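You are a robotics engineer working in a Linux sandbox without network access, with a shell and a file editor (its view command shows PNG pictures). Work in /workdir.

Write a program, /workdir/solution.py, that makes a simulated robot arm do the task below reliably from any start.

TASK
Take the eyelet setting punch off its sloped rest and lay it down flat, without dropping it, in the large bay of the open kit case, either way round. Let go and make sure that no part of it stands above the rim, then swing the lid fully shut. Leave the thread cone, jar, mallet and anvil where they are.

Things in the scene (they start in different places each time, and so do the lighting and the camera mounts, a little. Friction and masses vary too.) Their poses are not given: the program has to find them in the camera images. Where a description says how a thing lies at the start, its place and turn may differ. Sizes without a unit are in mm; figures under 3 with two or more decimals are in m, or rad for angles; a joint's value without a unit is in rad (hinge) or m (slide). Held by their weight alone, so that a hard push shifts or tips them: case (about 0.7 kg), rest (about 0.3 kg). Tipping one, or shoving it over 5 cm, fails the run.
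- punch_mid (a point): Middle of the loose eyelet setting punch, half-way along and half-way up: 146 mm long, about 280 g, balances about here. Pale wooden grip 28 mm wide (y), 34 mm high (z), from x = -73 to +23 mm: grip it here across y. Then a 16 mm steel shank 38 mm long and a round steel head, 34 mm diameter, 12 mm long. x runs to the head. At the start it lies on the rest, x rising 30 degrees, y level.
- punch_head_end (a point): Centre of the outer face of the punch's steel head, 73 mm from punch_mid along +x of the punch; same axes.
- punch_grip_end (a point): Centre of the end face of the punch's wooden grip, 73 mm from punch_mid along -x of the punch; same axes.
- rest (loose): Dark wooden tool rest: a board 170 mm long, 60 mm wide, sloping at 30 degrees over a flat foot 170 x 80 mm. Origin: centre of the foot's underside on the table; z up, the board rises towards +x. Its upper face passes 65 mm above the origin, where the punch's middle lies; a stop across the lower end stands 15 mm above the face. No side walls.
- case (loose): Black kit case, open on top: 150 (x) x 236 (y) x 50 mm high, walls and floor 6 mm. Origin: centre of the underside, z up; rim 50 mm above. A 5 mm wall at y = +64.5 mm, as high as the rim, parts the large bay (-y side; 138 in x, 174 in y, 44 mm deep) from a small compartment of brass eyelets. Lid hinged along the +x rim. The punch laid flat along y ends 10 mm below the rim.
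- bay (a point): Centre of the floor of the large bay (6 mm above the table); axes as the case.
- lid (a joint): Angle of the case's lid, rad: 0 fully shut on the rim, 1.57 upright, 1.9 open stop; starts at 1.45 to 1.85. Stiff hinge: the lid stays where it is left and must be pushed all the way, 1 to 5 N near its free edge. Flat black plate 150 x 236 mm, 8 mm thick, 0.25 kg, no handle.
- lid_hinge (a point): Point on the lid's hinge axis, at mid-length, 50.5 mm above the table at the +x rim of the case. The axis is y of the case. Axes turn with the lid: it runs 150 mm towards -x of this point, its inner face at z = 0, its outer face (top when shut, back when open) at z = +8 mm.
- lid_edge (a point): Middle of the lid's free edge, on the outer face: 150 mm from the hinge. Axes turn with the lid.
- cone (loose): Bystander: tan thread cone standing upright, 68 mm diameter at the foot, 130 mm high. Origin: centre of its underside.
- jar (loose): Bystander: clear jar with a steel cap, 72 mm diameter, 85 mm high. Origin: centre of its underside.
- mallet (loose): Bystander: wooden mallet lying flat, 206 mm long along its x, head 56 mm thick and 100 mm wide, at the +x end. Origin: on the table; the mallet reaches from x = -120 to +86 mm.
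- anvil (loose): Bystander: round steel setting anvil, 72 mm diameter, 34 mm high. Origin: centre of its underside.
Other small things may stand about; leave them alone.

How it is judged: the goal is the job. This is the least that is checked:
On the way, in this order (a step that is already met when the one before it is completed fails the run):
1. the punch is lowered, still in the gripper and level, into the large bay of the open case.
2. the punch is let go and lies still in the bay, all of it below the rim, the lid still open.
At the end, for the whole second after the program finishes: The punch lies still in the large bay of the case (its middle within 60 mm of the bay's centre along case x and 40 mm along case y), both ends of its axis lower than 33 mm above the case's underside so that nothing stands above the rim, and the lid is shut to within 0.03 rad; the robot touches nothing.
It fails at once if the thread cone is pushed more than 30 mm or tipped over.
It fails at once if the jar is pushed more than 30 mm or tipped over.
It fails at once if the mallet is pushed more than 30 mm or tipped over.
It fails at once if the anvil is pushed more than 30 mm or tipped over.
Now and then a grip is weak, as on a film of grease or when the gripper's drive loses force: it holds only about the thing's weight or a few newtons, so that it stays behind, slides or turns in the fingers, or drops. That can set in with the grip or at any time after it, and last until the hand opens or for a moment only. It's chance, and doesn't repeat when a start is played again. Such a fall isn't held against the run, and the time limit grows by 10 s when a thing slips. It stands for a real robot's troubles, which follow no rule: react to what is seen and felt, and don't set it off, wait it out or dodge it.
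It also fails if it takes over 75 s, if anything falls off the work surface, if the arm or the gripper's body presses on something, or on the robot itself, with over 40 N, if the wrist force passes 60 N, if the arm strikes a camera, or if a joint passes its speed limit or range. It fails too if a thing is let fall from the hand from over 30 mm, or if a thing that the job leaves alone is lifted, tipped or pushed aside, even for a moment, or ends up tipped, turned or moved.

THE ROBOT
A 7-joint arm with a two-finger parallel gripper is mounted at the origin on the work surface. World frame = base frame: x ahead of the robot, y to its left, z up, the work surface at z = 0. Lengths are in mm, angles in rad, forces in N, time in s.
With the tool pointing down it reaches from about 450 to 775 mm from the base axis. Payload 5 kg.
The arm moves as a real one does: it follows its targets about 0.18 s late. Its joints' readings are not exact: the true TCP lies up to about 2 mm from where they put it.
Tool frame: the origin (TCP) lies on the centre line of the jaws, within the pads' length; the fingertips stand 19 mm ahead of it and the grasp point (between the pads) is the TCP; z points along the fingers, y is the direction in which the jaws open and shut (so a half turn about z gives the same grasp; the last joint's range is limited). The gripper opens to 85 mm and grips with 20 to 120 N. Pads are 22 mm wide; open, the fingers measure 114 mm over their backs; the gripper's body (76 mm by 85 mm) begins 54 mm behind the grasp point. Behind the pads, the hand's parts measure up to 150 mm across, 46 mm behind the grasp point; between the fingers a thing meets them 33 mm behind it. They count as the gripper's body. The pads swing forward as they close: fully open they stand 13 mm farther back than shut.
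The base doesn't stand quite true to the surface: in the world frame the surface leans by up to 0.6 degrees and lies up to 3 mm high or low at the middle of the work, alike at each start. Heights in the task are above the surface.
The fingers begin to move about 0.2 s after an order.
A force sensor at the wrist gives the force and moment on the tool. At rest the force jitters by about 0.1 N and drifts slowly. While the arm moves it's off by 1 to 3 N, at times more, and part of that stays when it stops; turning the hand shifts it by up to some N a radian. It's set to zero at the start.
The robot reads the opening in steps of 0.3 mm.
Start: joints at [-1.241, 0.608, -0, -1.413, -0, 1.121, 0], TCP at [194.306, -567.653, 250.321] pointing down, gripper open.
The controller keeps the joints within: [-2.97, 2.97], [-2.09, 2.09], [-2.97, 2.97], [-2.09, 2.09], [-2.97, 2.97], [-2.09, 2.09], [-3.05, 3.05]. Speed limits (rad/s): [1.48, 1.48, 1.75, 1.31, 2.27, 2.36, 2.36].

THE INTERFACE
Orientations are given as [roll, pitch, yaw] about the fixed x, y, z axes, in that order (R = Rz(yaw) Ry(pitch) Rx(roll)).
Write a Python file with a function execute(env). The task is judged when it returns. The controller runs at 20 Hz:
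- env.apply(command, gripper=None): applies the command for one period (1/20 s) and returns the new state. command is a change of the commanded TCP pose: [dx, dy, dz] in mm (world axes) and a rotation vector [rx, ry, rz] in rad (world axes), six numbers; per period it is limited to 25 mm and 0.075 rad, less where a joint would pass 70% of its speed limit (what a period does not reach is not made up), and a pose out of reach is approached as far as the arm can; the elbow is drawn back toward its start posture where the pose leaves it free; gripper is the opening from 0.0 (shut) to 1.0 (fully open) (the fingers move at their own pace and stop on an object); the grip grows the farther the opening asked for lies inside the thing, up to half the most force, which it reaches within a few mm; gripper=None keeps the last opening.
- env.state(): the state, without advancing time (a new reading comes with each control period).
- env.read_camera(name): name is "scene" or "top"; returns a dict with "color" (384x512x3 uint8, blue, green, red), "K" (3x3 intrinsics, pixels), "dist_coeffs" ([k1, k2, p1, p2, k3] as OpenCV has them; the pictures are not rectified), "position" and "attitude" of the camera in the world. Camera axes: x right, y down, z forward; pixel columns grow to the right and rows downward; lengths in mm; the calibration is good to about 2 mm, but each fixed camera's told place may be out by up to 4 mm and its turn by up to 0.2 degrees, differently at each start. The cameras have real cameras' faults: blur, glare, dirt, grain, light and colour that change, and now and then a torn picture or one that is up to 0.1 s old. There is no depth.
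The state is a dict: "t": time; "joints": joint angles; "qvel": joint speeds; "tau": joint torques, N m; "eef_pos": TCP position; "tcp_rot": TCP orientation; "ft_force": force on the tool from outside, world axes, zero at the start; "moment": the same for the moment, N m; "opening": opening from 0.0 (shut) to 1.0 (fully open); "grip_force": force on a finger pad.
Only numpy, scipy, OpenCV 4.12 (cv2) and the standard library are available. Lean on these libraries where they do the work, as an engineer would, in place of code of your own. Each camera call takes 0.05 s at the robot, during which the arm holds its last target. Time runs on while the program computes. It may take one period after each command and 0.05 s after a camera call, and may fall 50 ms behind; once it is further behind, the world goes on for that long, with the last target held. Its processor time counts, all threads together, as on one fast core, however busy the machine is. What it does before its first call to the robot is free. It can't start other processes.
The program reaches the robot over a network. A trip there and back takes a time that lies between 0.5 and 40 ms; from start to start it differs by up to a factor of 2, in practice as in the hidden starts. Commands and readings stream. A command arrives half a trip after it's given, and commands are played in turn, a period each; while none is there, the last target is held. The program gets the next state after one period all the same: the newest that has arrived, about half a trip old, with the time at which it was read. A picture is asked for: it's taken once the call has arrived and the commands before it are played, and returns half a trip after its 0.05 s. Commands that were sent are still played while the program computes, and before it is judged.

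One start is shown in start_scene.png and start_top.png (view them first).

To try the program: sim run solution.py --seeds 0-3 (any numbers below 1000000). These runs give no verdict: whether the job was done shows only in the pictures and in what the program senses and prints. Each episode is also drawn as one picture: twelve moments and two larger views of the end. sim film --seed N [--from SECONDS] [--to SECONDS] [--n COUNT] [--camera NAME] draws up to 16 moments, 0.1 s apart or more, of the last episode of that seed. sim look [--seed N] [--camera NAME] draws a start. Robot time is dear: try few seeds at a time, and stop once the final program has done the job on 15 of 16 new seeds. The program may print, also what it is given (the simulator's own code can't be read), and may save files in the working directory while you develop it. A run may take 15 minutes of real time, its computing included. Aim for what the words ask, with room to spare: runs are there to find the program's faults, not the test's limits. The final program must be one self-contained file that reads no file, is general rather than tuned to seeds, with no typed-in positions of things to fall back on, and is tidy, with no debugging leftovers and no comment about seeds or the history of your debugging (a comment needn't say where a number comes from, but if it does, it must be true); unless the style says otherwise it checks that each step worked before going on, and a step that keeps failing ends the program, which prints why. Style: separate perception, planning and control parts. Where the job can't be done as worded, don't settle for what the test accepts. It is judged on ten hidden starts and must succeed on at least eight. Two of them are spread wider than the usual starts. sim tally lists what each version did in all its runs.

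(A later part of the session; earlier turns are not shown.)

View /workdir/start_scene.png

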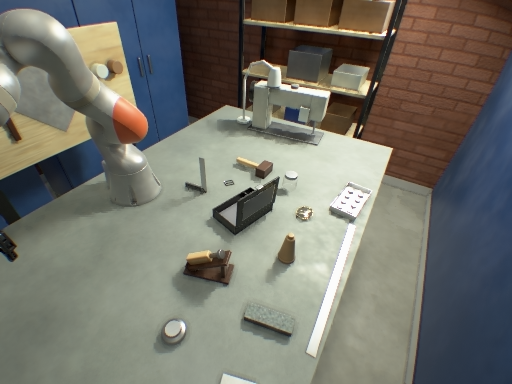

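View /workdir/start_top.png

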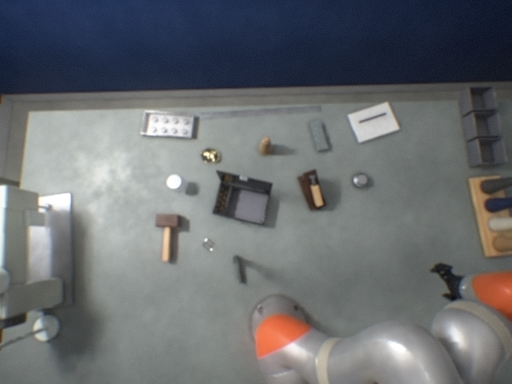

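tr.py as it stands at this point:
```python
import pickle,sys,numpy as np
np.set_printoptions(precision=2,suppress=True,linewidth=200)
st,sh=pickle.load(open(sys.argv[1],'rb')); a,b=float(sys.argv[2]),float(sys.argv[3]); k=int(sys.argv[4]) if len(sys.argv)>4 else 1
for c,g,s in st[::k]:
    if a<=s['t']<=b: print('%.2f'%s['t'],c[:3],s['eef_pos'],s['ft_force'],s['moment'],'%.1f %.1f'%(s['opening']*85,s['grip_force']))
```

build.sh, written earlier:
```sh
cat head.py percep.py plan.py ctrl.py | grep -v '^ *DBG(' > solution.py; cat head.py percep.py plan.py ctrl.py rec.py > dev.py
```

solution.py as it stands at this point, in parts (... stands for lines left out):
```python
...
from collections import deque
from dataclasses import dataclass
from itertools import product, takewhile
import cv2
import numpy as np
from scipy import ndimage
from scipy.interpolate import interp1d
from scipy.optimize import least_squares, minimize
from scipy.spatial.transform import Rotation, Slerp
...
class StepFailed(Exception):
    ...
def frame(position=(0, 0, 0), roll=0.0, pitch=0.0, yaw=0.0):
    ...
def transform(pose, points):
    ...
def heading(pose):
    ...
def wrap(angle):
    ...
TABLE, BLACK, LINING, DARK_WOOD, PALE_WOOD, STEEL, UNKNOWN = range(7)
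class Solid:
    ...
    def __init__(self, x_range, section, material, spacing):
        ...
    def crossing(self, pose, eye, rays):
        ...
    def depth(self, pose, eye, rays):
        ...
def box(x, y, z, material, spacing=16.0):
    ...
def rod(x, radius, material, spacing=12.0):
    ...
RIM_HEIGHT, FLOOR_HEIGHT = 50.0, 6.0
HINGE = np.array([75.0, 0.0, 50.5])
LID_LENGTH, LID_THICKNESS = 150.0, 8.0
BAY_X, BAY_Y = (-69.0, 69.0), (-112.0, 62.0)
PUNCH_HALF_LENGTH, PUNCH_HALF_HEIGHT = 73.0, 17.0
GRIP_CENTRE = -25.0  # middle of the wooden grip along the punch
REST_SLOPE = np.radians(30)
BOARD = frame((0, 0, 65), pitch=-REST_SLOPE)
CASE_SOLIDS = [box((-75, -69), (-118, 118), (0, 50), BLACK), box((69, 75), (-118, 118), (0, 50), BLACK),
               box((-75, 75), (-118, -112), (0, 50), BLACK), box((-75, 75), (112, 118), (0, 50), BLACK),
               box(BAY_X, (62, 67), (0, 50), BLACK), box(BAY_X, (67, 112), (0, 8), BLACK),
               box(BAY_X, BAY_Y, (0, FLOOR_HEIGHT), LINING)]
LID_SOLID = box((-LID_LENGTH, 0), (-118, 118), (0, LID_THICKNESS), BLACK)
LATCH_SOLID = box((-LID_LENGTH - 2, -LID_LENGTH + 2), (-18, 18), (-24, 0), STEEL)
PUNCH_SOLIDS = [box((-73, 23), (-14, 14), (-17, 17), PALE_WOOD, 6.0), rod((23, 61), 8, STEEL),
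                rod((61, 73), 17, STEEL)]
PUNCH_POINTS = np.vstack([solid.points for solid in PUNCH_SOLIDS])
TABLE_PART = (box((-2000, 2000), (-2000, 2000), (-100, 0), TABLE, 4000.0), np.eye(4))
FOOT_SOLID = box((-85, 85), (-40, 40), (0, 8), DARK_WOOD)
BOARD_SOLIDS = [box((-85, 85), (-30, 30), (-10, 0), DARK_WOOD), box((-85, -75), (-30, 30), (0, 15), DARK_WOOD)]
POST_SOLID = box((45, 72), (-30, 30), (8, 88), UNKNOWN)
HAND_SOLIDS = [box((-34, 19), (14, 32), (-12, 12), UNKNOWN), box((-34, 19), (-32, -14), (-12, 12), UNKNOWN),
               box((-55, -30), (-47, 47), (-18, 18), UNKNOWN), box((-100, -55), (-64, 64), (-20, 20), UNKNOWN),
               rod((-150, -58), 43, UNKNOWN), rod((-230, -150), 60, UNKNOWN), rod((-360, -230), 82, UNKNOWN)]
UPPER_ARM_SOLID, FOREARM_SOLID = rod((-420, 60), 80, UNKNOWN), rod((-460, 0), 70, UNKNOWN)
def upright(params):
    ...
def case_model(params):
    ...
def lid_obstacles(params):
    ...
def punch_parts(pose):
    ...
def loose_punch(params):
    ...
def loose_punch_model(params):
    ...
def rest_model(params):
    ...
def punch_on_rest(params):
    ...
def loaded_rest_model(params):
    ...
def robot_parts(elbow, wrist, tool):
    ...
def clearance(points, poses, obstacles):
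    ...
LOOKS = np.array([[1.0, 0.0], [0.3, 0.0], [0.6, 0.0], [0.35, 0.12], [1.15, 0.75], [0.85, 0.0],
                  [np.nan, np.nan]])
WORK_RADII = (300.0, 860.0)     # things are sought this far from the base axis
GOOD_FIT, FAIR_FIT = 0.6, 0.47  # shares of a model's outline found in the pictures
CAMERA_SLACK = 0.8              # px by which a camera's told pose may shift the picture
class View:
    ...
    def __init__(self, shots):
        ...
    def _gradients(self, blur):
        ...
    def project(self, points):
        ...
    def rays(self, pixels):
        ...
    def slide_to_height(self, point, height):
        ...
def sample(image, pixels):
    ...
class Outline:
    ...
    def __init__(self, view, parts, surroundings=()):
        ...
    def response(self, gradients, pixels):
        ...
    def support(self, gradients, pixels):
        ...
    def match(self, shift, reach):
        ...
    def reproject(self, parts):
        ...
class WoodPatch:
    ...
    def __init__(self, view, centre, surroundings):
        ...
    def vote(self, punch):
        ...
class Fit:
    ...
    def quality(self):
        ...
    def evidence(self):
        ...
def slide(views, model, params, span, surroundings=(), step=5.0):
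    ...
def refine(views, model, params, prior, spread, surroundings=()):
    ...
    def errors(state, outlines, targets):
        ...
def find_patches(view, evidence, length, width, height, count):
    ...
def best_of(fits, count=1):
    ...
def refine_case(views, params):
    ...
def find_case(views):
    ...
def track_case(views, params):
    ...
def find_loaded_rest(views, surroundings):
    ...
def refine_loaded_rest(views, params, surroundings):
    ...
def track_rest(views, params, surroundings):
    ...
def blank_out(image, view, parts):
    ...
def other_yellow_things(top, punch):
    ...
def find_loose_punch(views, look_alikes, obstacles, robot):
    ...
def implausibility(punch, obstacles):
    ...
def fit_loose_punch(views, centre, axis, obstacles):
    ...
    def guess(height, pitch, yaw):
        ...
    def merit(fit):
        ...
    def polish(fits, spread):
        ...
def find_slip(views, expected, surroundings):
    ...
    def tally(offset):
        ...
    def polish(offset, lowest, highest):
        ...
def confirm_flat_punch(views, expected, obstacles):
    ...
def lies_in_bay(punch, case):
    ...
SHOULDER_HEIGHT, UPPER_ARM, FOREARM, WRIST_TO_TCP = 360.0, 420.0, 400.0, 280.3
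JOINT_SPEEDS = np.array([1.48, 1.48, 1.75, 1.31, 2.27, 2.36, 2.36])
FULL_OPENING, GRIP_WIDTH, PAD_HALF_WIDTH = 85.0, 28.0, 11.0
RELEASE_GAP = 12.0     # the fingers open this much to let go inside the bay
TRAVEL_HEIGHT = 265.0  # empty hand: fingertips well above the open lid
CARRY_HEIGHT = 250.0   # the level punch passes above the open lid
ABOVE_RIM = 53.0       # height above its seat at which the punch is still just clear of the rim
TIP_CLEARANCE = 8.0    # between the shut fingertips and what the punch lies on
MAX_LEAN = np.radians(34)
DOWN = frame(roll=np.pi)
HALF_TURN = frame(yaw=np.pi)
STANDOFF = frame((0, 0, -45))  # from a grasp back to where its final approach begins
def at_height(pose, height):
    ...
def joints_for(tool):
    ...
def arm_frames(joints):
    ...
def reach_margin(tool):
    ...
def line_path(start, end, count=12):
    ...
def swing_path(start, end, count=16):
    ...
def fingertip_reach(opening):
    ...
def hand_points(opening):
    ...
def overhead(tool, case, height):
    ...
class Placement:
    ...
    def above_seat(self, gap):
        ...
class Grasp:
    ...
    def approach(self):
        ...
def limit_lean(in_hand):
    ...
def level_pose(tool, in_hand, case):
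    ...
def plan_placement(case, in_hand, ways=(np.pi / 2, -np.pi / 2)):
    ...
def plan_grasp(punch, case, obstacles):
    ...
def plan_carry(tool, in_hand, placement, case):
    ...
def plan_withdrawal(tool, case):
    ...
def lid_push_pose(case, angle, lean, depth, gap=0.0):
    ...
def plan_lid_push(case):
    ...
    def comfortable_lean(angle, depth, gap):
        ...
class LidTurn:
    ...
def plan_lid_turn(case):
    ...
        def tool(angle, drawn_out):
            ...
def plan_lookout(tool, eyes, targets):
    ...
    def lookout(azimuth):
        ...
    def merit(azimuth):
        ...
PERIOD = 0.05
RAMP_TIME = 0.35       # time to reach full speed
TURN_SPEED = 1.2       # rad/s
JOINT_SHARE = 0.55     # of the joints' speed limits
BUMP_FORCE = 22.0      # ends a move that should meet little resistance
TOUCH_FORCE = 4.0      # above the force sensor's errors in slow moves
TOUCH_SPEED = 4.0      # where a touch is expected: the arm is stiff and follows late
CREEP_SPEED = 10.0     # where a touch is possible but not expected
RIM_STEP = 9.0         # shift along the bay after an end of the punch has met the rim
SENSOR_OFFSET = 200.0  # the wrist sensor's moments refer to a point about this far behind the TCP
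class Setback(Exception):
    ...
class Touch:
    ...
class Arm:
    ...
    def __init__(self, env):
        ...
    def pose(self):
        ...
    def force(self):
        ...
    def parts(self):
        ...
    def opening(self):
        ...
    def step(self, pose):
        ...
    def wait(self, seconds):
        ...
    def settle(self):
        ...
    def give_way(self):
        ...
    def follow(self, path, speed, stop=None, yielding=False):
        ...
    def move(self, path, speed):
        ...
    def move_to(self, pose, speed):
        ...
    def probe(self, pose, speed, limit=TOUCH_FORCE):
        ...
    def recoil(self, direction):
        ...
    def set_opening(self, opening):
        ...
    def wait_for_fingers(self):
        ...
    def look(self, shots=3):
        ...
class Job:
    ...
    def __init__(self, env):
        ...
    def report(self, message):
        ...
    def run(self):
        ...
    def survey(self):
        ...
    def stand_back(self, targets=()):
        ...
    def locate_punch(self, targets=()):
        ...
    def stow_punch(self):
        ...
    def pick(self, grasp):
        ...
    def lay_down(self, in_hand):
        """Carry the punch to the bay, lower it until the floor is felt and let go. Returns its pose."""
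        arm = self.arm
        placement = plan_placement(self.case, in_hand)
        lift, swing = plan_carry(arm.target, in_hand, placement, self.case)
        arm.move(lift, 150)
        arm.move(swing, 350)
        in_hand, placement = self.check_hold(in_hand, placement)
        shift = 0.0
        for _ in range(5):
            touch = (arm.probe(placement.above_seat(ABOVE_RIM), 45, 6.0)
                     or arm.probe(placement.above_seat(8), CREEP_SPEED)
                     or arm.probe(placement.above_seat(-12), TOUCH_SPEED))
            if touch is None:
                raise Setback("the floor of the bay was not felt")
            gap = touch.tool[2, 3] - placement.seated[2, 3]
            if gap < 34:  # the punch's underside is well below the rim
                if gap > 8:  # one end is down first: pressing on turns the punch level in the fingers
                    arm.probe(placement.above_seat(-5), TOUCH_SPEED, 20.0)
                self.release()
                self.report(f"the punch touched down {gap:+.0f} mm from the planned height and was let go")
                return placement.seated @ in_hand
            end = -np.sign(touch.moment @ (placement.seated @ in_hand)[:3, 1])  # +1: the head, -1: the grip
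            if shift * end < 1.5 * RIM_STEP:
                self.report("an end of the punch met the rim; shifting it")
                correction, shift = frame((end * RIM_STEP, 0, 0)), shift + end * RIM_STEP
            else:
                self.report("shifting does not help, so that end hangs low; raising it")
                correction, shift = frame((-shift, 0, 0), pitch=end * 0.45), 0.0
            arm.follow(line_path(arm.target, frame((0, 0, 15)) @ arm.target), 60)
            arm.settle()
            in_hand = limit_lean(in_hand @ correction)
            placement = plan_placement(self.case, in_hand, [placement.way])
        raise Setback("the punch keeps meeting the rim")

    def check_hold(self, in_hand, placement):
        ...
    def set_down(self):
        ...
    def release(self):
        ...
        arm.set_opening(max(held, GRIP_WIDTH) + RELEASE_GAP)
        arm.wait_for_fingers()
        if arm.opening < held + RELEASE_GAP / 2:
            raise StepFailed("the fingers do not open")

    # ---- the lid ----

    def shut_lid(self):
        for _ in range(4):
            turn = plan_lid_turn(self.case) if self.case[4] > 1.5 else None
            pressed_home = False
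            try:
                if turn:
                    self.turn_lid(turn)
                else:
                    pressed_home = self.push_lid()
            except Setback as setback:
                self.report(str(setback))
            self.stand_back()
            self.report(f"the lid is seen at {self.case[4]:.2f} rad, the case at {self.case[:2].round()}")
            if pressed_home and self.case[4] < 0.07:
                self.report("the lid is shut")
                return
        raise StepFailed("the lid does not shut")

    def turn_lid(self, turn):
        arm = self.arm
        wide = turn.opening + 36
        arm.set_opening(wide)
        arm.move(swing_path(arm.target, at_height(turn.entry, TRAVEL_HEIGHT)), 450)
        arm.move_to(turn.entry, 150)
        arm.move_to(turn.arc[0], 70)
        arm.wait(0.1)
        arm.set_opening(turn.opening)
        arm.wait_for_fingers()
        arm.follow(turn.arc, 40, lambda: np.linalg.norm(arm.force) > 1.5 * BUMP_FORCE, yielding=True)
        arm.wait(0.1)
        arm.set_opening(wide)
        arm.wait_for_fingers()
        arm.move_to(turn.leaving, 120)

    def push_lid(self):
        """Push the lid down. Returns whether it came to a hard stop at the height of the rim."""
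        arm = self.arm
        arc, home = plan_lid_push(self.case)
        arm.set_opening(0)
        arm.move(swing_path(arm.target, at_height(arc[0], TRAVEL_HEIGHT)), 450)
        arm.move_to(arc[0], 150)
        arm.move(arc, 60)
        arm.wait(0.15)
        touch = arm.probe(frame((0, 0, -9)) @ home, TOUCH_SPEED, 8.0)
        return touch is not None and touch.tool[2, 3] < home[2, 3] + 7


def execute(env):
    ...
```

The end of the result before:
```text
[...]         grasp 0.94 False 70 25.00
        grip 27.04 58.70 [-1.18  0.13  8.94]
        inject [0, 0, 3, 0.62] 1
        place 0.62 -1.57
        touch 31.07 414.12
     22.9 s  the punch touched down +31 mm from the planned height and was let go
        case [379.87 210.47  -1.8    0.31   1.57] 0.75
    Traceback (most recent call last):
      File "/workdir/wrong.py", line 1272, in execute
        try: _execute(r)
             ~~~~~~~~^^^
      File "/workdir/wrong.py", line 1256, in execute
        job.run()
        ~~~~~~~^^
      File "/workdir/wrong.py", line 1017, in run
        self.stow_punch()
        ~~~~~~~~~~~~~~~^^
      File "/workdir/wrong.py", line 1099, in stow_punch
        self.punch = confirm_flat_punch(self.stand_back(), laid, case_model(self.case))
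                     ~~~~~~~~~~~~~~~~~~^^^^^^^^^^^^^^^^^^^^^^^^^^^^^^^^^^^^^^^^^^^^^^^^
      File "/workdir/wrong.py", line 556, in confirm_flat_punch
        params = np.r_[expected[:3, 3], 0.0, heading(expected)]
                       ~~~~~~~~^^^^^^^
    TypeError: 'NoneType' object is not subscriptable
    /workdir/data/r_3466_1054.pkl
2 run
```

```bash
cd /workdir; python3 tr.py data/r_3466_1054.pkl 17.5 23 3; echo; python3 tr.py data/r_3447_856.pkl 15.5 23 4; sim tally | tail -4
```

```text
17.63 [-0.   0.  -0.2] [377.98 191.31  51.04] [-0.01 -0.43 10.64] [0.35 0.18 0.  ] 26.8 60.8
17.78 [-0.   0.  -0.2] [377.97 191.34  50.43] [ 0.68 -1.15 12.08] [0.14 0.1  0.01] 26.8 61.0
17.93 [-0.   0.  -0.2] [377.96 191.34  49.82] [ 0.62 -1.5  13.14] [0.05 0.08 0.  ] 26.8 61.1
18.08 [-0.   0.  -0.2] [377.96 191.34  49.23] [ 0.88 -2.3  13.61] [0.01 0.07 0.  ] 26.8 61.2
18.23 [-0.   0.  -0.2] [377.96 191.33  48.63] [ 0.77 -3.03 14.42] [-0.05  0.06  0.01] 26.8 61.3
18.38 [-0.   0.  -0.2] [377.97 191.31  48.04] [ 0.82 -3.03 14.97] [-0.08  0.07  0.01] 26.8 61.4
18.53 [-0.   0.  -0.2] [377.98 191.31  47.44] [ 0.78 -3.43 15.5 ] [-0.13  0.04  0.01] 26.8 61.5
18.68 [-0.   0.  -0.2] [377.98 191.3   46.85] [ 1.23 -3.7  15.48] [-0.15  0.04  0.01] 26.8 61.6
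18.83 [-0.   0.  -0.2] [377.97 191.29  46.25] [ 0.94 -3.66 15.57] [-0.17  0.05  0.01] 26.8 61.7
18.98 [-0.   0.  -0.2] [377.98 191.28  45.66] [ 1.11 -4.17 15.88] [-0.19  0.06  0.01] 26.8 61.8
19.13 [-0.   0.  -0.2] [377.98 191.27  45.06] [ 1.23 -4.57 15.98] [-0.23  0.04  0.02] 26.8 61.9
19.28 [-0.   0.  -0.2] [377.99 191.27  44.47] [ 1.5  -4.46 16.08] [-0.26  0.04  0.02] 26.8 61.9
19.43 [-0.   0.  -0.2] [377.98 191.25  43.87] [ 1.55 -4.59 16.26] [-0.28  0.02  0.02] 26.8 62.0
19.58 [-0.   0.  -0.2] [377.99 191.25  43.27] [ 1.52 -4.93 16.28] [-0.31  0.02  0.01] 26.8 62.0
19.73 [-0.   0.  -0.2] [377.99 191.24  42.68] [ 1.1  -4.92 16.35] [-0.33  0.    0.01] 26.8 62.1
19.88 [-0.   0.  -0.2] [377.99 191.23  42.08] [ 1.46 -5.17 16.17] [-0.35 -0.01  0.01] 26.8 62.2
20.03 [-0.   0.  -0.2] [377.99 191.22  41.48] [ 1.32 -5.18 16.31] [-0.38 -0.03  0.01] 26.8 62.2
20.18 [-0.   0.  -0.2] [377.99 191.21  40.88] [ 1.45 -5.23 16.09] [-0.41 -0.04  0.01] 26.8 62.2
20.33 [-0.   0.  -0.2] [377.99 191.2   40.28] [ 1.52 -5.25 15.64] [-0.42 -0.06  0.01] 26.8 62.3
20.48 [-0.   0.  -0.2] [378.   191.19  39.68] [ 1.9  -5.49 15.55] [-0.48 -0.09  0.01] 26.8 62.3
20.63 [-0.   0.  -0.2] [377.98 191.23  39.08] [ 1.66 -5.16 15.69] [-0.33 -0.03  0.01] 26.8 62.3
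20.78 [-0.   0.  -0.2] [377.99 191.21  38.48] [ 1.64 -5.72 15.86] [-0.41 -0.06  0.01] 26.8 62.4
20.93 [-0.   0.  -0.2] [377.97 191.23  37.87] [ 1.44 -4.95 14.96] [-0.3  -0.01  0.01] 26.8 62.4
21.08 [-0.   0.  -0.2] [377.97 191.23  37.27] [ 1.36 -4.7  14.7 ] [-0.25  0.    0.01] 26.8 62.4
21.23 [-0.   0.  -0.2] [377.97 191.24  36.67] [ 1.57 -4.38 14.11] [-0.23 -0.    0.01] 26.8 62.5
21.38 [-0.   0.  -0.2] [377.98 191.25  36.07] [ 1.64 -4.36 14.  ] [-0.2  -0.03  0.  ] 26.8 62.5
21.53 [-0.   0.  -0.2] [378.   191.28  35.47] [ 1.58 -3.75 13.9 ] [-0.17 -0.08 -0.  ] 26.8 62.5
21.68 [-0.   0.  -0.2] [377.98 191.28  34.87] [ 1.87 -3.76 13.72] [-0.14 -0.06 -0.01] 26.8 62.5
21.83 [-0.   0.  -0.2] [377.97 191.27  34.27] [ 1.84 -3.5  13.55] [-0.15 -0.05  0.01] 26.8 62.5
21.98 [-0.   0.  -0.2] [377.97 191.27  33.67] [ 1.28 -3.74 13.53] [-0.19 -0.02  0.  ] 26.8 62.7
22.13 [ 0.28 -0.13  1.67] [378.02 191.24  33.39] [-4.44 -3.62 47.46] [-1.31  1.05 -0.22] 26.8 67.1
22.28 [0. 0. 0.] [378.04 191.27  33.71] [-0.97 -1.28 11.66] [0.35 0.56 0.03] 26.8 62.7
22.43 [0. 0. 0.] [378.02 191.34  34.  ] [-1.33  0.49  6.77] [0.64 0.56 0.03] 26.8 62.0
22.58 [0. 0. 0.] [378.02 191.34  34.08] [-1.35  0.82  5.77] [0.68 0.54 0.04] 26.8 61.9
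22.73 [0. 0. 0.] [378.01 191.24  34.04] [0.   0.19 0.24] [0.18 0.07 0.  ] 39.9 0.0
22.88 [0. 0. 0.] [378.01 191.23  34.04] [0.06 0.49 0.4 ] [0.19 0.07 0.  ] 39.9 0.0

15.69 [0. 0. 0.] [ 512.62 -284.05   73.42] [-1.34 -2.05  5.84] [ 0.21  0.03 -0.03] 26.8 59.8
15.89 [0. 0. 0.] [ 512.69 -283.88   74.28] [-1.03 -0.98 -0.83] [ 1.1  -0.33 -0.02] 26.8 59.4
16.09 [0.   0.   1.56] [ 512.68 -283.86   74.74] [-0.92 -0.91 -2.36] [ 1.24 -0.41  0.  ] 26.8 59.2
16.29 [0.  0.  2.1] [ 512.65 -283.86   78.93] [-0.96 -1.82 -2.65] [ 1.24 -0.4   0.  ] 26.8 59.2
16.49 [0.   0.   0.09] [ 512.7  -283.89   86.22] [-0.75 -1.16 -2.23] [ 1.22 -0.41  0.01] 26.8 59.2
16.69 [0. 0. 0.] [ 512.7  -283.87   89.03] [-1.48 -0.84 -2.48] [ 1.23 -0.4  -0.  ] 26.8 59.2
16.89 [0. 0. 0.] [ 512.68 -283.87   89.46] [-0.89 -1.32 -2.63] [ 1.24 -0.41  0.  ] 26.8 59.2
17.09 [0. 0. 0.] [ 512.67 -283.87   89.51] [-1.   -1.35 -2.45] [ 1.23 -0.41  0.  ] 26.8 59.2
17.29 [0. 0. 0.] [ 512.67 -283.87   89.52] [-1.03 -1.6  -2.59] [ 1.23 -0.41  0.  ] 26.8 59.2
17.49 [0. 0. 0.] [ 512.67 -283.87   89.52] [-1.03 -1.43 -2.64] [ 1.23 -0.41  0.01] 26.8 59.2
17.69 [-0.45 -0.47 -0.4 ] [ 512.62 -283.93   89.47] [-1.18 -1.12 -2.77] [ 1.23 -0.4   0.  ] 26.8 59.2
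17.89 [-1.19 -1.26 -1.07] [ 511.28 -285.08   87.89] [ 0.1   0.68 -2.88] [ 1.22 -0.41  0.02] 26.8 59.1
18.09 [-0.45 -0.47 -0.4 ] [ 507.01 -289.33   84.13] [-1.89 -1.93 -1.72] [ 1.01 -0.33  0.  ] 26.8 59.1
18.29 [ 0.    0.   -0.08] [ 504.57 -292.31   82.44] [-0.59 -2.27 -2.03] [ 0.87 -0.29  0.01] 26.8 59.1
18.49 [ 0.    0.   -0.48] [ 504.31 -292.69   81.85] [-0.85 -1.61 -2.  ] [ 0.87 -0.28  0.01] 26.8 59.1
18.69 [ 0.    0.   -0.49] [ 504.3  -292.68   80.4 ] [-1.28 -1.33 -2.49] [ 0.88 -0.27  0.01] 26.8 59.1
18.89 [ 0.    0.   -0.49] [ 504.29 -292.69   78.5 ] [-0.59 -1.64 -2.32] [ 0.86 -0.29  0.02] 26.8 59.1
19.09 [ 0.    0.   -0.49] [ 504.29 -292.69   76.53] [-0.88 -1.95 -2.71] [ 0.86 -0.29  0.02] 26.8 59.1
19.29 [ 0.    0.   -0.49] [ 504.28 -292.69   74.56] [-1.33 -1.44 -2.68] [ 0.89 -0.28  0.  ] 26.8 59.1
19.49 [ 0.    0.   -0.49] [ 504.28 -292.69   72.58] [-0.8  -1.58 -2.44] [ 0.88 -0.28  0.01] 26.8 59.1
19.69 [ 0.    0.   -0.49] [ 504.29 -292.69   70.6 ] [-0.96 -1.41 -2.17] [ 0.87 -0.28  0.01] 26.8 59.1
19.89 [ 0.    0.   -0.49] [ 504.29 -292.68   68.62] [-1.36 -1.47 -2.3 ] [ 0.87 -0.27  0.  ] 26.8 59.1
20.09 [ 0.    0.   -0.49] [ 504.29 -292.69   66.65] [-0.78 -1.13 -2.33] [ 0.88 -0.28  0.01] 26.8 59.1
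20.29 [ 0.    0.   -0.49] [ 504.28 -292.69   64.67] [-1.07 -1.53 -2.37] [ 0.88 -0.28  0.01] 26.8 59.1
20.49 [ 0.    0.   -0.49] [ 504.29 -292.69   62.69] [-1.01 -1.63 -2.64] [ 0.87 -0.29  0.02] 26.8 59.1
20.69 [ 0.    0.   -0.49] [ 504.29 -292.69   60.71] [-0.47 -1.43 -2.56] [ 0.87 -0.28  0.01] 26.8 59.1
20.89 [-0.03 -0.1   2.62] [ 504.25 -292.9    58.96] [-2.53 -3.7   6.41] [ 0.01  0.2  -0.03] 26.8 59.9
21.09 [0. 0. 0.] [ 504.26 -292.84   59.58] [-1.5  -1.24  0.49] [ 0.79 -0.1  -0.03] 26.8 59.5
21.29 [ 0.    0.   -0.07] [ 504.27 -292.79   59.93] [-1.18 -0.97 -1.39] [ 0.88 -0.22 -0.01] 26.8 59.3
21.49 [ 0.   0.  -0.2] [ 504.28 -292.8    59.79] [-1.5  -0.99 -0.66] [ 0.82 -0.22 -0.01] 26.8 59.3
21.69 [ 0.   0.  -0.2] [ 504.25 -292.9    59.27] [-2.02 -1.64  3.07] [ 0.49 -0.   -0.03] 26.8 59.6
21.89 [ 0.   0.  -0.2] [ 504.21 -293.07   58.68] [-2.87 -2.77  8.48] [ 0.02  0.32 -0.06] 26.8 60.2
22.09 [ 0.   0.  -0.2] [ 504.23 -293.19   58.26] [-4.77  1.92 24.24] [-0.75  1.26 -0.42] 26.8 62.0
22.29 [0. 0. 0.] [ 504.22 -293.24   58.58] [-3.58 -0.02  8.86] [ 0.5   0.47 -0.15] 26.8 60.6
22.49 [0. 0. 0.] [ 504.27 -293.23   58.99] [-2.03  0.45  4.68] [ 0.85  0.07 -0.08] 26.8 60.1
22.69 [0. 0. 0.] [ 504.25 -293.26   59.01] [-1.05 -1.15  0.48] [ 0.55 -0.17  0.01] 37.5 0.0
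22.89 [0. 0. 0.] [ 504.25 -293.27   59.01] [-0.85 -1.06  0.53] [ 0.56 -0.17  0.01] 39.9 0.0
version 11, solution.py: 5 runs, on seeds 106,200-203; peak wrist force 22 N, highest fall 6 mm, largest shift of a thing to be left alone 1 mm
version 12, one.py: 1 runs, on seeds 202; peak wrist force 17 N, highest fall 0 mm, largest shift of a thing to be left alone 0 mm
version 13, wrong.py: 2 runs, on seeds 0-1; peak wrist force 43 N, highest fall 0 mm, largest shift of a thing to be left alone 1 mm
The program as it stands hasn't run.
```

```bash
cd /workdir; sed -i 's/TOUCH_SPEED, 20.0)/TOUCH_SPEED, 22.0)/' ctrl.py; sh build.sh; md5sum solution.py; sim run solution.py --seeds 202 | grep -v drawn; sim run solution.py --seeds 300-303 | grep -v drawn
```

```text
0c95353741aa61b3fd817ae04b2be3c2  solution.py
seed 202: ran (44.28 s, 0.75 s of it while the program computed)
  peaks (forces smoothed over 0.04 s; joint_speed as a share of its limit): {'wrist_N': 15.63, 'joint_speed': 0.55}
  printed:
      0.4 s  found the punch at [496. 241.], the case at [ 390. -197.] and its lid at 1.66 rad
     19.4 s  the punch touched down +6 mm from the planned height and was let go
     22.2 s  the punch lies in the bay, below the rim
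     31.7 s  the lid is seen at 1.26 rad, the case at [ 387. -198.]
     42.9 s  the lid is seen at 0.00 rad, the case at [ 387. -199.]
     42.9 s  the lid is shut
1 run
seed 300: ran (47.83 s, 0.92 s of it while the program computed)
  peaks (forces smoothed over 0.04 s; joint_speed as a share of its limit): {'wrist_N': 16.35, 'joint_speed': 0.55}
  printed:
      0.4 s  found the punch at [ 584. -254.], the case at [434. 217.] and its lid at 1.82 rad
     21.4 s  the punch touched down -2 mm from the planned height and was let go
     24.5 s  the punch lies in the bay, below the rim
     34.2 s  the lid is seen at 1.30 rad, the case at [430. 217.]
     46.4 s  the lid is seen at 0.00 rad, the case at [430. 216.]
     46.4 s  the lid is shut
seed 301: ran (71.83 s, 1.32 s of it while the program computed)
  peaks (forces smoothed over 0.04 s; joint_speed as a share of its limit): {'wrist_N': 19.36, 'joint_speed': 0.54}
  printed:
      0.4 s  found the punch at [ 555. -310.], the case at [481. 310.] and its lid at 1.82 rad
     22.3 s  the punch touched down -4 mm from the planned height and was let go
     25.3 s  the punch lies in the bay, below the rim
     36.0 s  the lid is seen at 1.28 rad, the case at [480. 308.]
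     48.8 s  the lid is seen at 0.28 rad, the case at [477. 312.]
     59.6 s  the lid is seen at 0.30 rad, the case at [477. 312.]
     70.4 s  the lid is seen at 0.30 rad, the case at [477. 312.]
     70.4 s  giving up: the lid does not shut
seed 302: ran (49.41 s, 0.98 s of it while the program computed)
  peaks (forces smoothed over 0.04 s; joint_speed as a share of its limit): {'wrist_N': 19.3, 'joint_speed': 0.53}
  printed:
      0.4 s  found the punch at [ 562. -160.], the case at [545.  88.] and its lid at 1.59 rad
     21.4 s  the punch touched down -1 mm from the planned height and was let go
     25.1 s  the punch lies in the bay, below the rim
     36.1 s  the lid is seen at 1.31 rad, the case at [543.  88.]
     48.0 s  the lid is seen at -0.01 rad, the case at [545.  88.]
     48.0 s  the lid is shut
seed 303: ran (48.87 s, 1.83 s of it while the program computed)
  peaks (forces smoothed over 0.04 s; joint_speed as a share of its limit): {'wrist_N': 16.09, 'joint_speed': 0.55}
  printed:
      0.4 s  found the punch at [ 515. -145.], the case at [502. 240.] and its lid at 1.82 rad
     21.9 s  the punch touched down -1 mm from the planned height and was let go
     24.8 s  the punch lies in the bay, below the rim
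     35.1 s  the lid is seen at 1.31 rad, the case at [498. 240.]
     47.5 s  the lid is seen at 0.01 rad, the case at [508. 236.]
     47.5 s  the lid is shut
4 run
```

```bash
cd /workdir; cp pics/film_*_301.png pics/f301.png;  cp pics/film_*_303.png pics/f303.png; python3 -c "
import cv2,numpy as np
a=[cv2.imread('pics/f%d.png'%n) for n in (301,303)]
cv2.imwrite('pics/a.png',np.vstack([cv2.resize(np.hstack([x[860:1000,150:310],x[820:960,820:980]]),None,fx=4,fy=4,interpolation=cv2.INTER_CUBIC) for x in a]))"
```

View /workdir/pics/a.png

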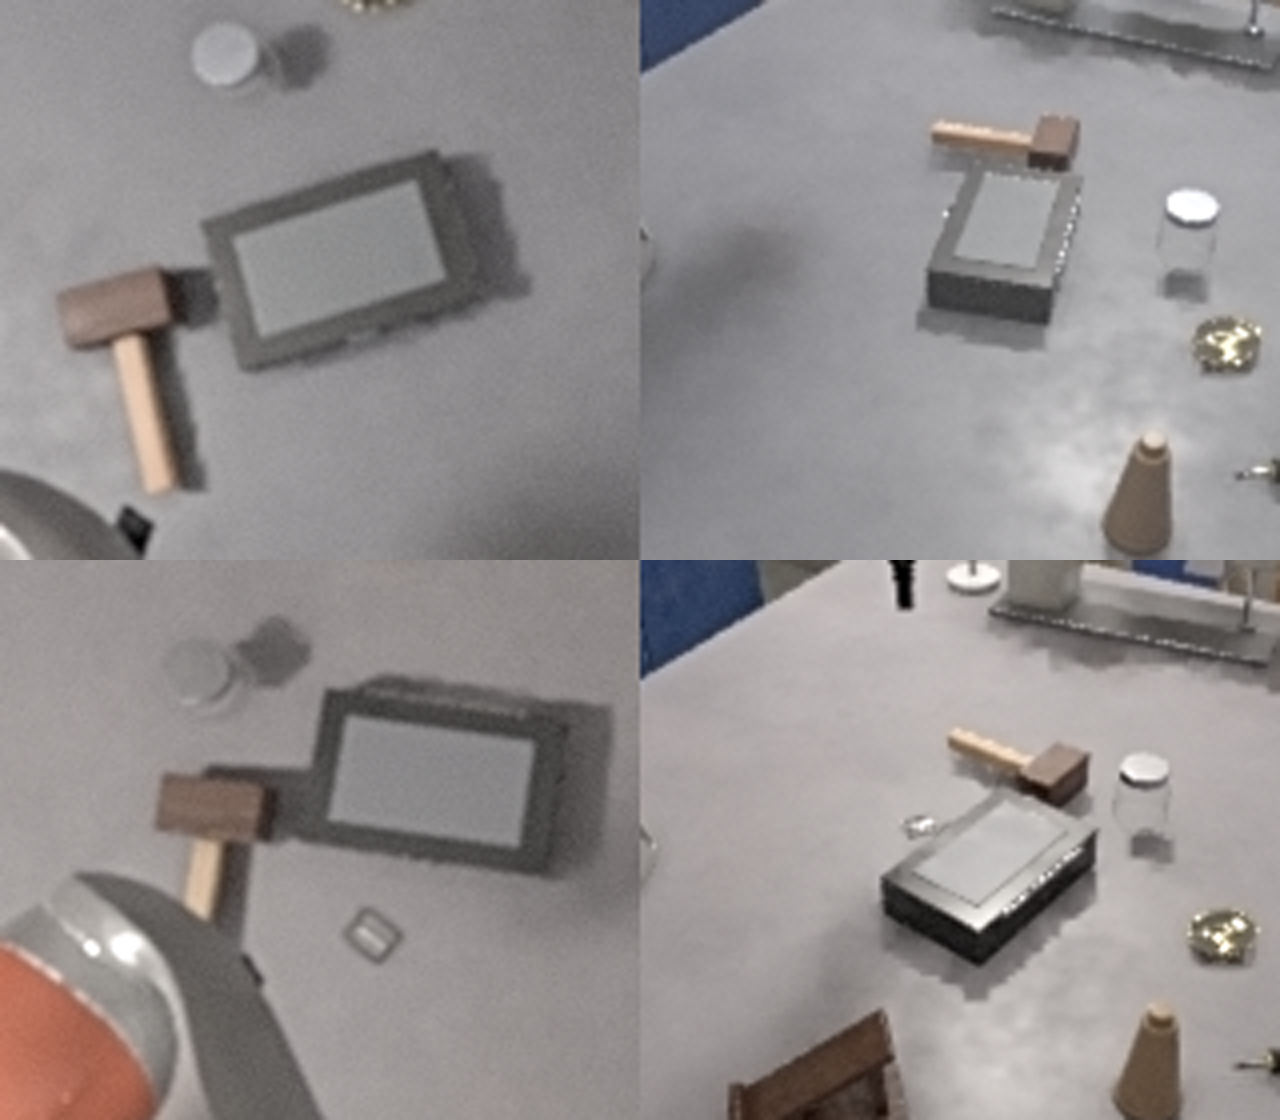

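```bash
cd /workdir; python3 - <<'E'
c=open('ctrl.py').read()
i=c.index("    def shut_lid"); j=c.index("    def turn_lid")
c=c[:i]+'''    def shut_lid(self):
        for _ in range(4):
            turn = plan_lid_turn(self.case) if self.case[4] > 1.5 else None
            try:
                if turn:
                    self.turn_lid(turn)
                else:
                    self.push_lid()
                    return
            except Setback as setback:
                self.report(str(setback))
            self.stand_back()
            self.report(f"the lid is seen at {self.case[4]:.2f} rad, the case at {self.case[:2].round()}")
        raise StepFailed("the lid does not shut")

'''+c[j:]
c=c.replace('''        """Push the lid down. Returns whether it came to a hard stop at the height of the rim."""''','''        """Push the lid down until it comes to a hard stop at the height of the rim.

        Touch is the check here: lying flat, the glossy lid can look as pale as the table.
        """''')
c=c.replace('''        return touch is not None and touch.tool[2, 3] < home[2, 3] + 7
''','''        if touch is None or touch.tool[2, 3] > home[2, 3] + 7:
            raise Setback("the lid did not come to a stop on the rim")
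        arm.follow(line_path(arm.target, at_height(arm.target, TRAVEL_HEIGHT)), 250)
        arm.settle()
        self.report(f"the lid is shut: it stopped {touch.tool[2, 3] - home[2, 3]:+.0f} mm from the planned height")
''')
c=c.replace('''    def turn_lid(self, turn):
''','''    def turn_lid(self, turn):
        """Take the lid's edge loosely between the fingers and turn it forward."""
''')
open('ctrl.py','w').write(c)
E
sh build.sh; awk 'length>120{print FILENAME":"FNR": "length}' solution.py; md5sum solution.py; sim run solution.py --seeds 400-405 | grep -v 'drawn\|printed'
```

```text
efd817b34283b1a8d07f53fdbf5d587d  solution.py
seed 400: stopped at 38.41 s: the force at the wrist passed 60 N (38.41 s, 0.97 s of it while the program computed)
  peaks (forces smoothed over 0.04 s; joint_speed as a share of its limit): {'wrist_N': 63.35, 'joint_speed': 0.55}
      0.4 s  found the punch at [ 515. -186.], the case at [564. 185.] and its lid at 1.47 rad
     10.8 s  the punch has moved in the fingers; aiming anew
     21.1 s  the punch touched down +20 mm from the planned height and was let go
     25.3 s  the punch lies in the bay, below the rim
     31.0 s  the hand ran into something
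     34.4 s  the lid is seen at 0.82 rad, the case at [564. 184.]
seed 401: ran (42.17 s, 1.03 s of it while the program computed)
  peaks (forces smoothed over 0.04 s; joint_speed as a share of its limit): {'wrist_N': 18.92, 'joint_speed': 0.55}
      0.4 s  found the punch at [556. 257.], the case at [ 460. -163.] and its lid at 1.53 rad
     20.8 s  the punch touched down +5 mm from the planned height and was let go
     23.5 s  the punch lies in the bay, below the rim
     31.7 s  the lid is seen at 1.27 rad, the case at [ 456. -163.]
     40.9 s  the lid is shut: it stopped +2 mm from the planned height
seed 402: ran (42.54 s, 0.97 s of it while the program computed)
  peaks (forces smoothed over 0.04 s; joint_speed as a share of its limit): {'wrist_N': 15.67, 'joint_speed': 0.55}
      0.4 s  found the punch at [513. -94.], the case at [440. 224.] and its lid at 1.55 rad
     20.0 s  the punch touched down +0 mm from the planned height and was let go
     22.9 s  the punch lies in the bay, below the rim
     31.4 s  the lid is seen at 1.29 rad, the case at [434. 224.]
     41.2 s  the lid is shut: it stopped +0 mm from the planned height
seed 403: ran (44.07 s, 1.03 s of it while the program computed)
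  peaks (forces smoothed over 0.04 s; joint_speed as a share of its limit): {'wrist_N': 19.62, 'joint_speed': 0.52}
      0.4 s  found the punch at [ 513. -137.], the case at [477. 245.] and its lid at 1.64 rad
     20.4 s  the punch touched down -1 mm from the planned height and was let go
     23.5 s  the punch lies in the bay, below the rim
     32.5 s  the lid is seen at 1.28 rad, the case at [475. 245.]
     42.8 s  the lid is shut: it stopped -1 mm from the planned height
seed 404: ran (42.28 s, 0.69 s of it while the program computed)
  peaks (forces smoothed over 0.04 s; joint_speed as a share of its limit): {'wrist_N': 16.85, 'joint_speed': 0.54}
      0.4 s  found the punch at [552. 183.], the case at [ 402. -171.] and its lid at 1.79 rad
     20.1 s  the punch touched down +5 mm from the planned height and was let go
     22.9 s  the punch lies in the bay, below the rim
     32.2 s  the lid is seen at 1.29 rad, the case at [ 401. -172.]
     41.0 s  the lid is shut: it stopped +2 mm from the planned height
seed 405: ran (72.38 s, 1.13 s of it while the program computed)
  peaks (forces smoothed over 0.04 s; joint_speed as a share of its limit): {'wrist_N': 11.76, 'joint_speed': 0.53}
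      0.4 s  found the punch at [ 559. -144.], the case at [505. 194.] and its lid at 1.77 rad
     21.0 s  the punch touched down -1 mm from the planned height and was let go
     24.1 s  the punch lies in the bay, below the rim
     34.0 s  the lid is seen at 0.00 rad, the case at [499. 190.]
     42.9 s  the lid did not come to a stop on the rim
     46.6 s  the lid is seen at 0.00 rad, the case at [499. 190.]
     55.1 s  the lid did not come to a stop on the rim
     58.8 s  the lid is seen at 0.00 rad, the case at [499. 190.]
     67.3 s  the lid did not come to a stop on the rim
     71.0 s  the lid is seen at 0.00 rad, the case at [499. 190.]
     71.0 s  giving up: the lid does not shut
6 run
```

```bash
cd /workdir; cp pics/film_*_400.png pics/f400.png; cp pics/film_*_405.png pics/f405.png; sim film --seed 400 --from 5 --to 13 --n 16; sim film --seed 400 --from 13 --to 26 --n 4 --camera top; cat > two.py <<'E'

Job.push_lid=lambda s:None
E
cat dev.py two.py > one.py; sim run one.py --seeds 405 | grep -v drawn
```

View /workdir/pics/f400.png

View /workdir/pics/f405.png

```text
picture: /workdir/pics/part_6_400.png
picture: /workdir/pics/part_7_400.png
seed 405: ran (35.39 s, 0.83 s of it while the program computed)
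  peaks (forces smoothed over 0.04 s; joint_speed as a share of its limit): {'wrist_N': 11.74, 'joint_speed': 0.53}
  printed:
        survey [505.31 193.79  -0.61   0.27   1.77] 0.77 [ 567.29 -141.44    0.34    0.6     0.66    2.59    0.  ] 0.89
      0.4 s  found the punch at [ 559. -144.], the case at [505. 194.] and its lid at 1.77 rad
        grasp 0.97 False 70 15.00
        grip 26.77 58.87 [-1.81 -1.16  8.34]
        place 1.02 1.57
        held [-5.68 -1.02  5.96  0.06] [170.03 239.54] [-6.22 -0.71  3.    0.18] [170.2  232.62]
        touch -1.18 238.19
     21.0 s  the punch touched down -1 mm from the planned height and was let go
        case [504.87 193.74  -0.51   0.27   1.77] 0.72
        confirm [ 1.44 -0.52  0.37 -0.    0.01] 0.84 186.56 262.95
     24.1 s  the punch lies in the bay, below the rim
        fork 8.50 8.57 0.95 [ 1.51  0.18 -0.88]
        case [498.66 189.91  -0.81   0.28   0.  ] 0.84
     34.0 s  the lid is seen at 0.00 rad, the case at [499. 190.]
    /workdir/data/r_3705_964.pkl
1 run
```

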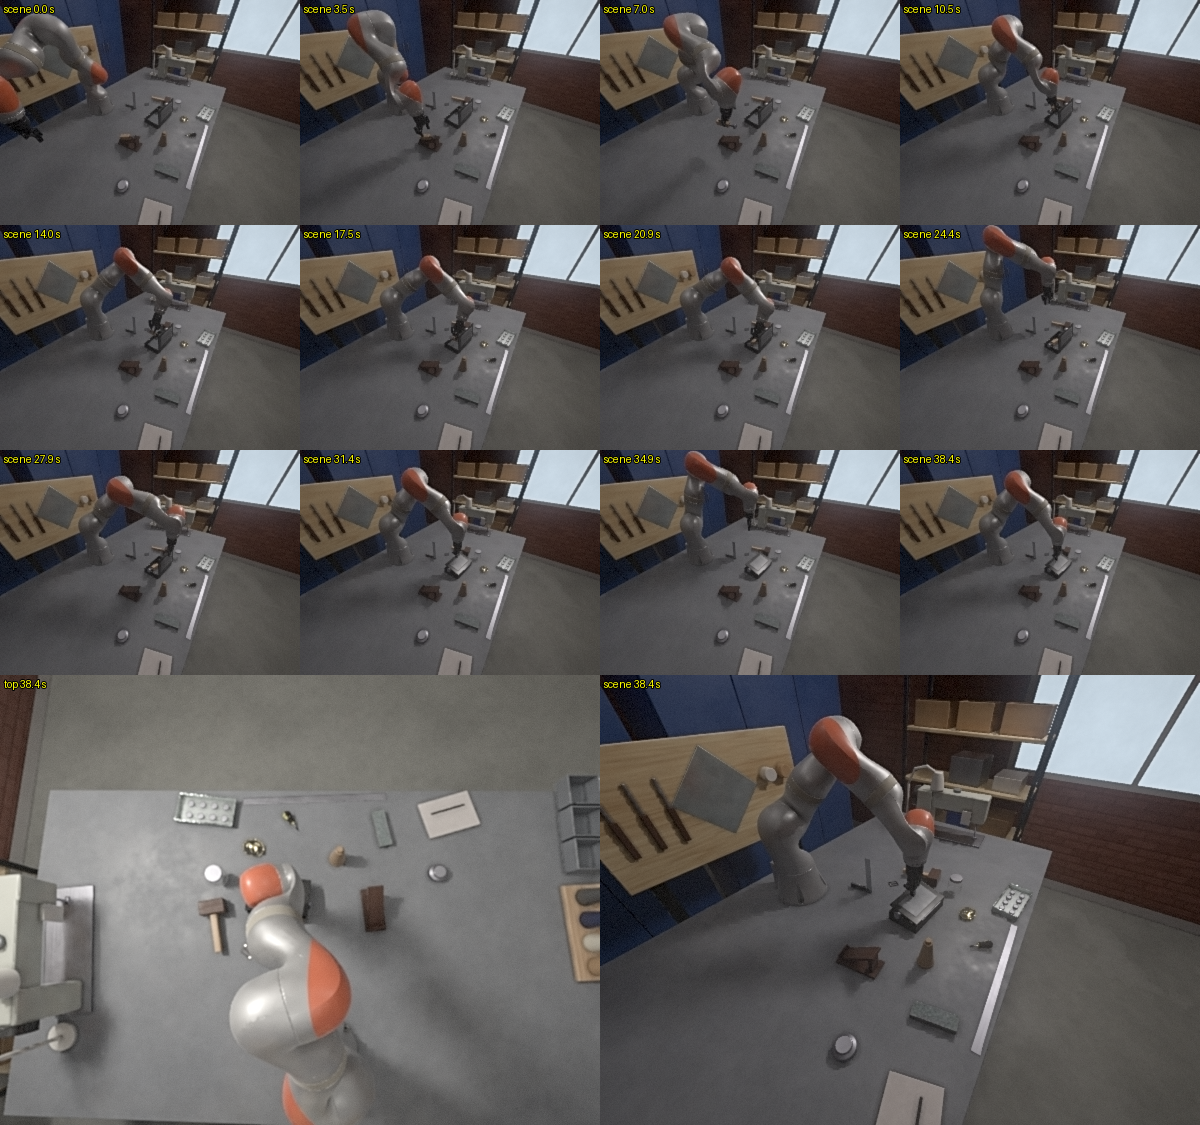

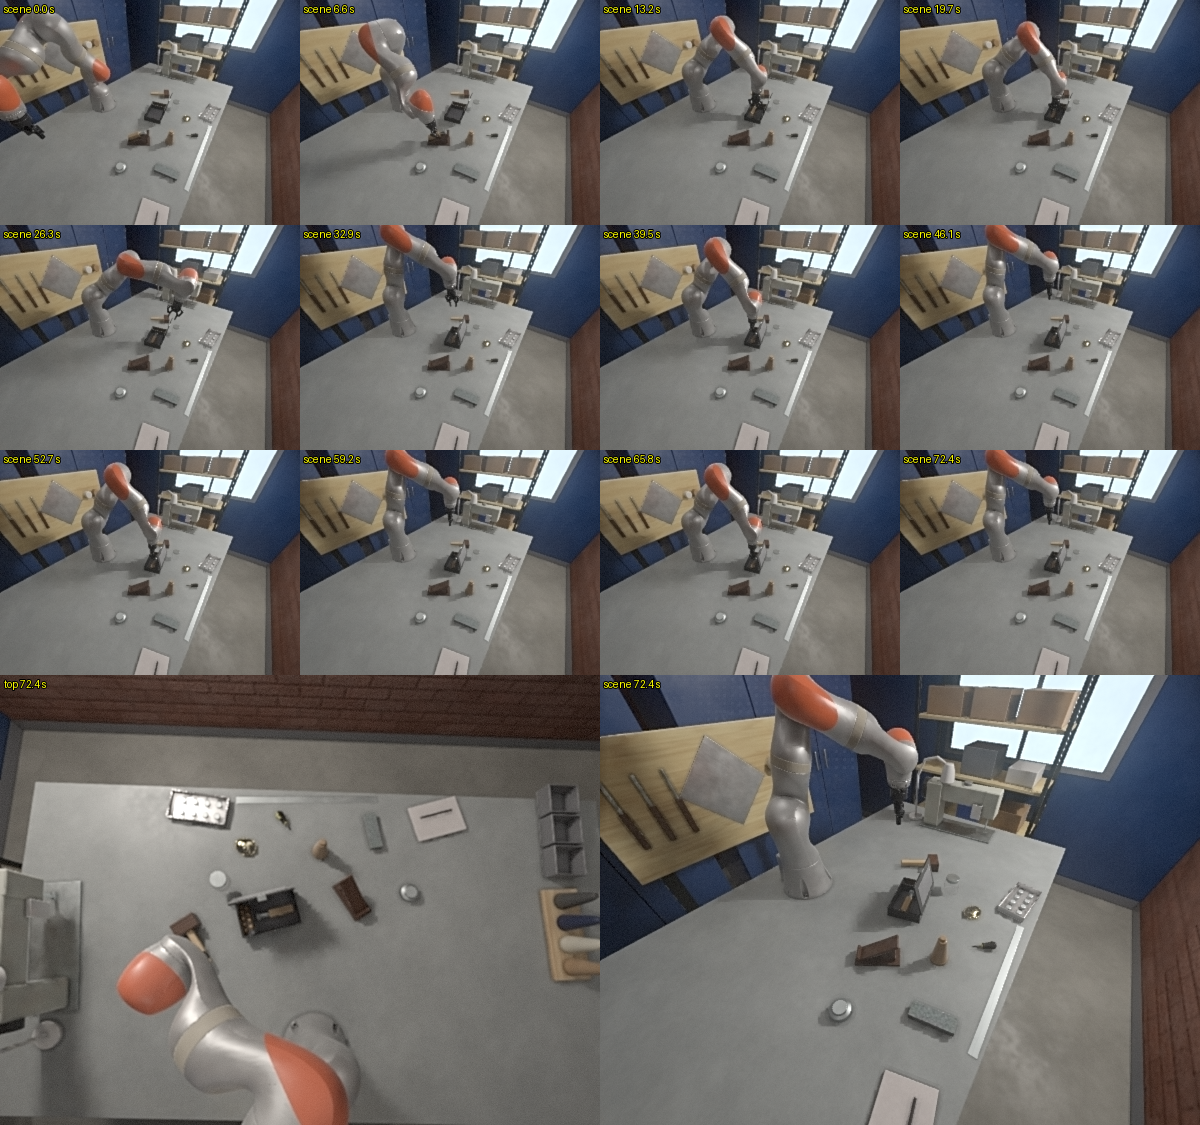

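```bash
cd /workdir; printf '\nJob.shut_lid=lambda s:None\n' > two.py; cat dev.py two.py > one.py; sim run one.py --seeds 400 | grep -v drawn; python3 -c "
import cv2
x=cv2.imread('pics/part_7_400.png'); print(x.shape)"
```

View /workdir/pics/part_6_400.png

```text
seed 400: ran (27.26 s, 0.81 s of it while the program computed)
  peaks (forces smoothed over 0.04 s; joint_speed as a share of its limit): {'wrist_N': 28.31, 'joint_speed': 0.55}
  printed:
        survey [564.4  184.86  -1.01  -0.07   1.47] 0.74 [ 524.21 -184.79    1.      0.12   -0.57   -0.63    0.02] 0.78
      0.4 s  found the punch at [ 515. -186.], the case at [564. 185.] and its lid at 1.47 rad
        grasp 0.98 False 70 15.00
        grip 27.04 58.94 [0.23 0.08 4.4 ]
        place 0.98 -1.57
        held [-5.88  0.96  6.   -0.06] [ 70.64 103.73] [-39.96   1.14   1.4    0.82] [ 98.34 141.49]
     11.1 s  the punch has moved in the fingers; aiming anew
        held [ 5.05 -0.28  6.   -0.01] [30.62 93.8 ] [15.8   1.25  2.9  -0.54] [ 42.09 137.06]
        touch 17.26 150.63
     21.6 s  the punch touched down +17 mm from the planned height and was let go
        case [564.39 184.66  -1.15  -0.07   1.47] 0.71
        confirm [ 0.22 -0.04  0.93 -0.   -0.02] 0.52 106.46 258.31
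     25.8 s  the punch lies in the bay, below the rim
    /workdir/data/r_3683_712.pkl
1 run
(900, 1200, 3)
```

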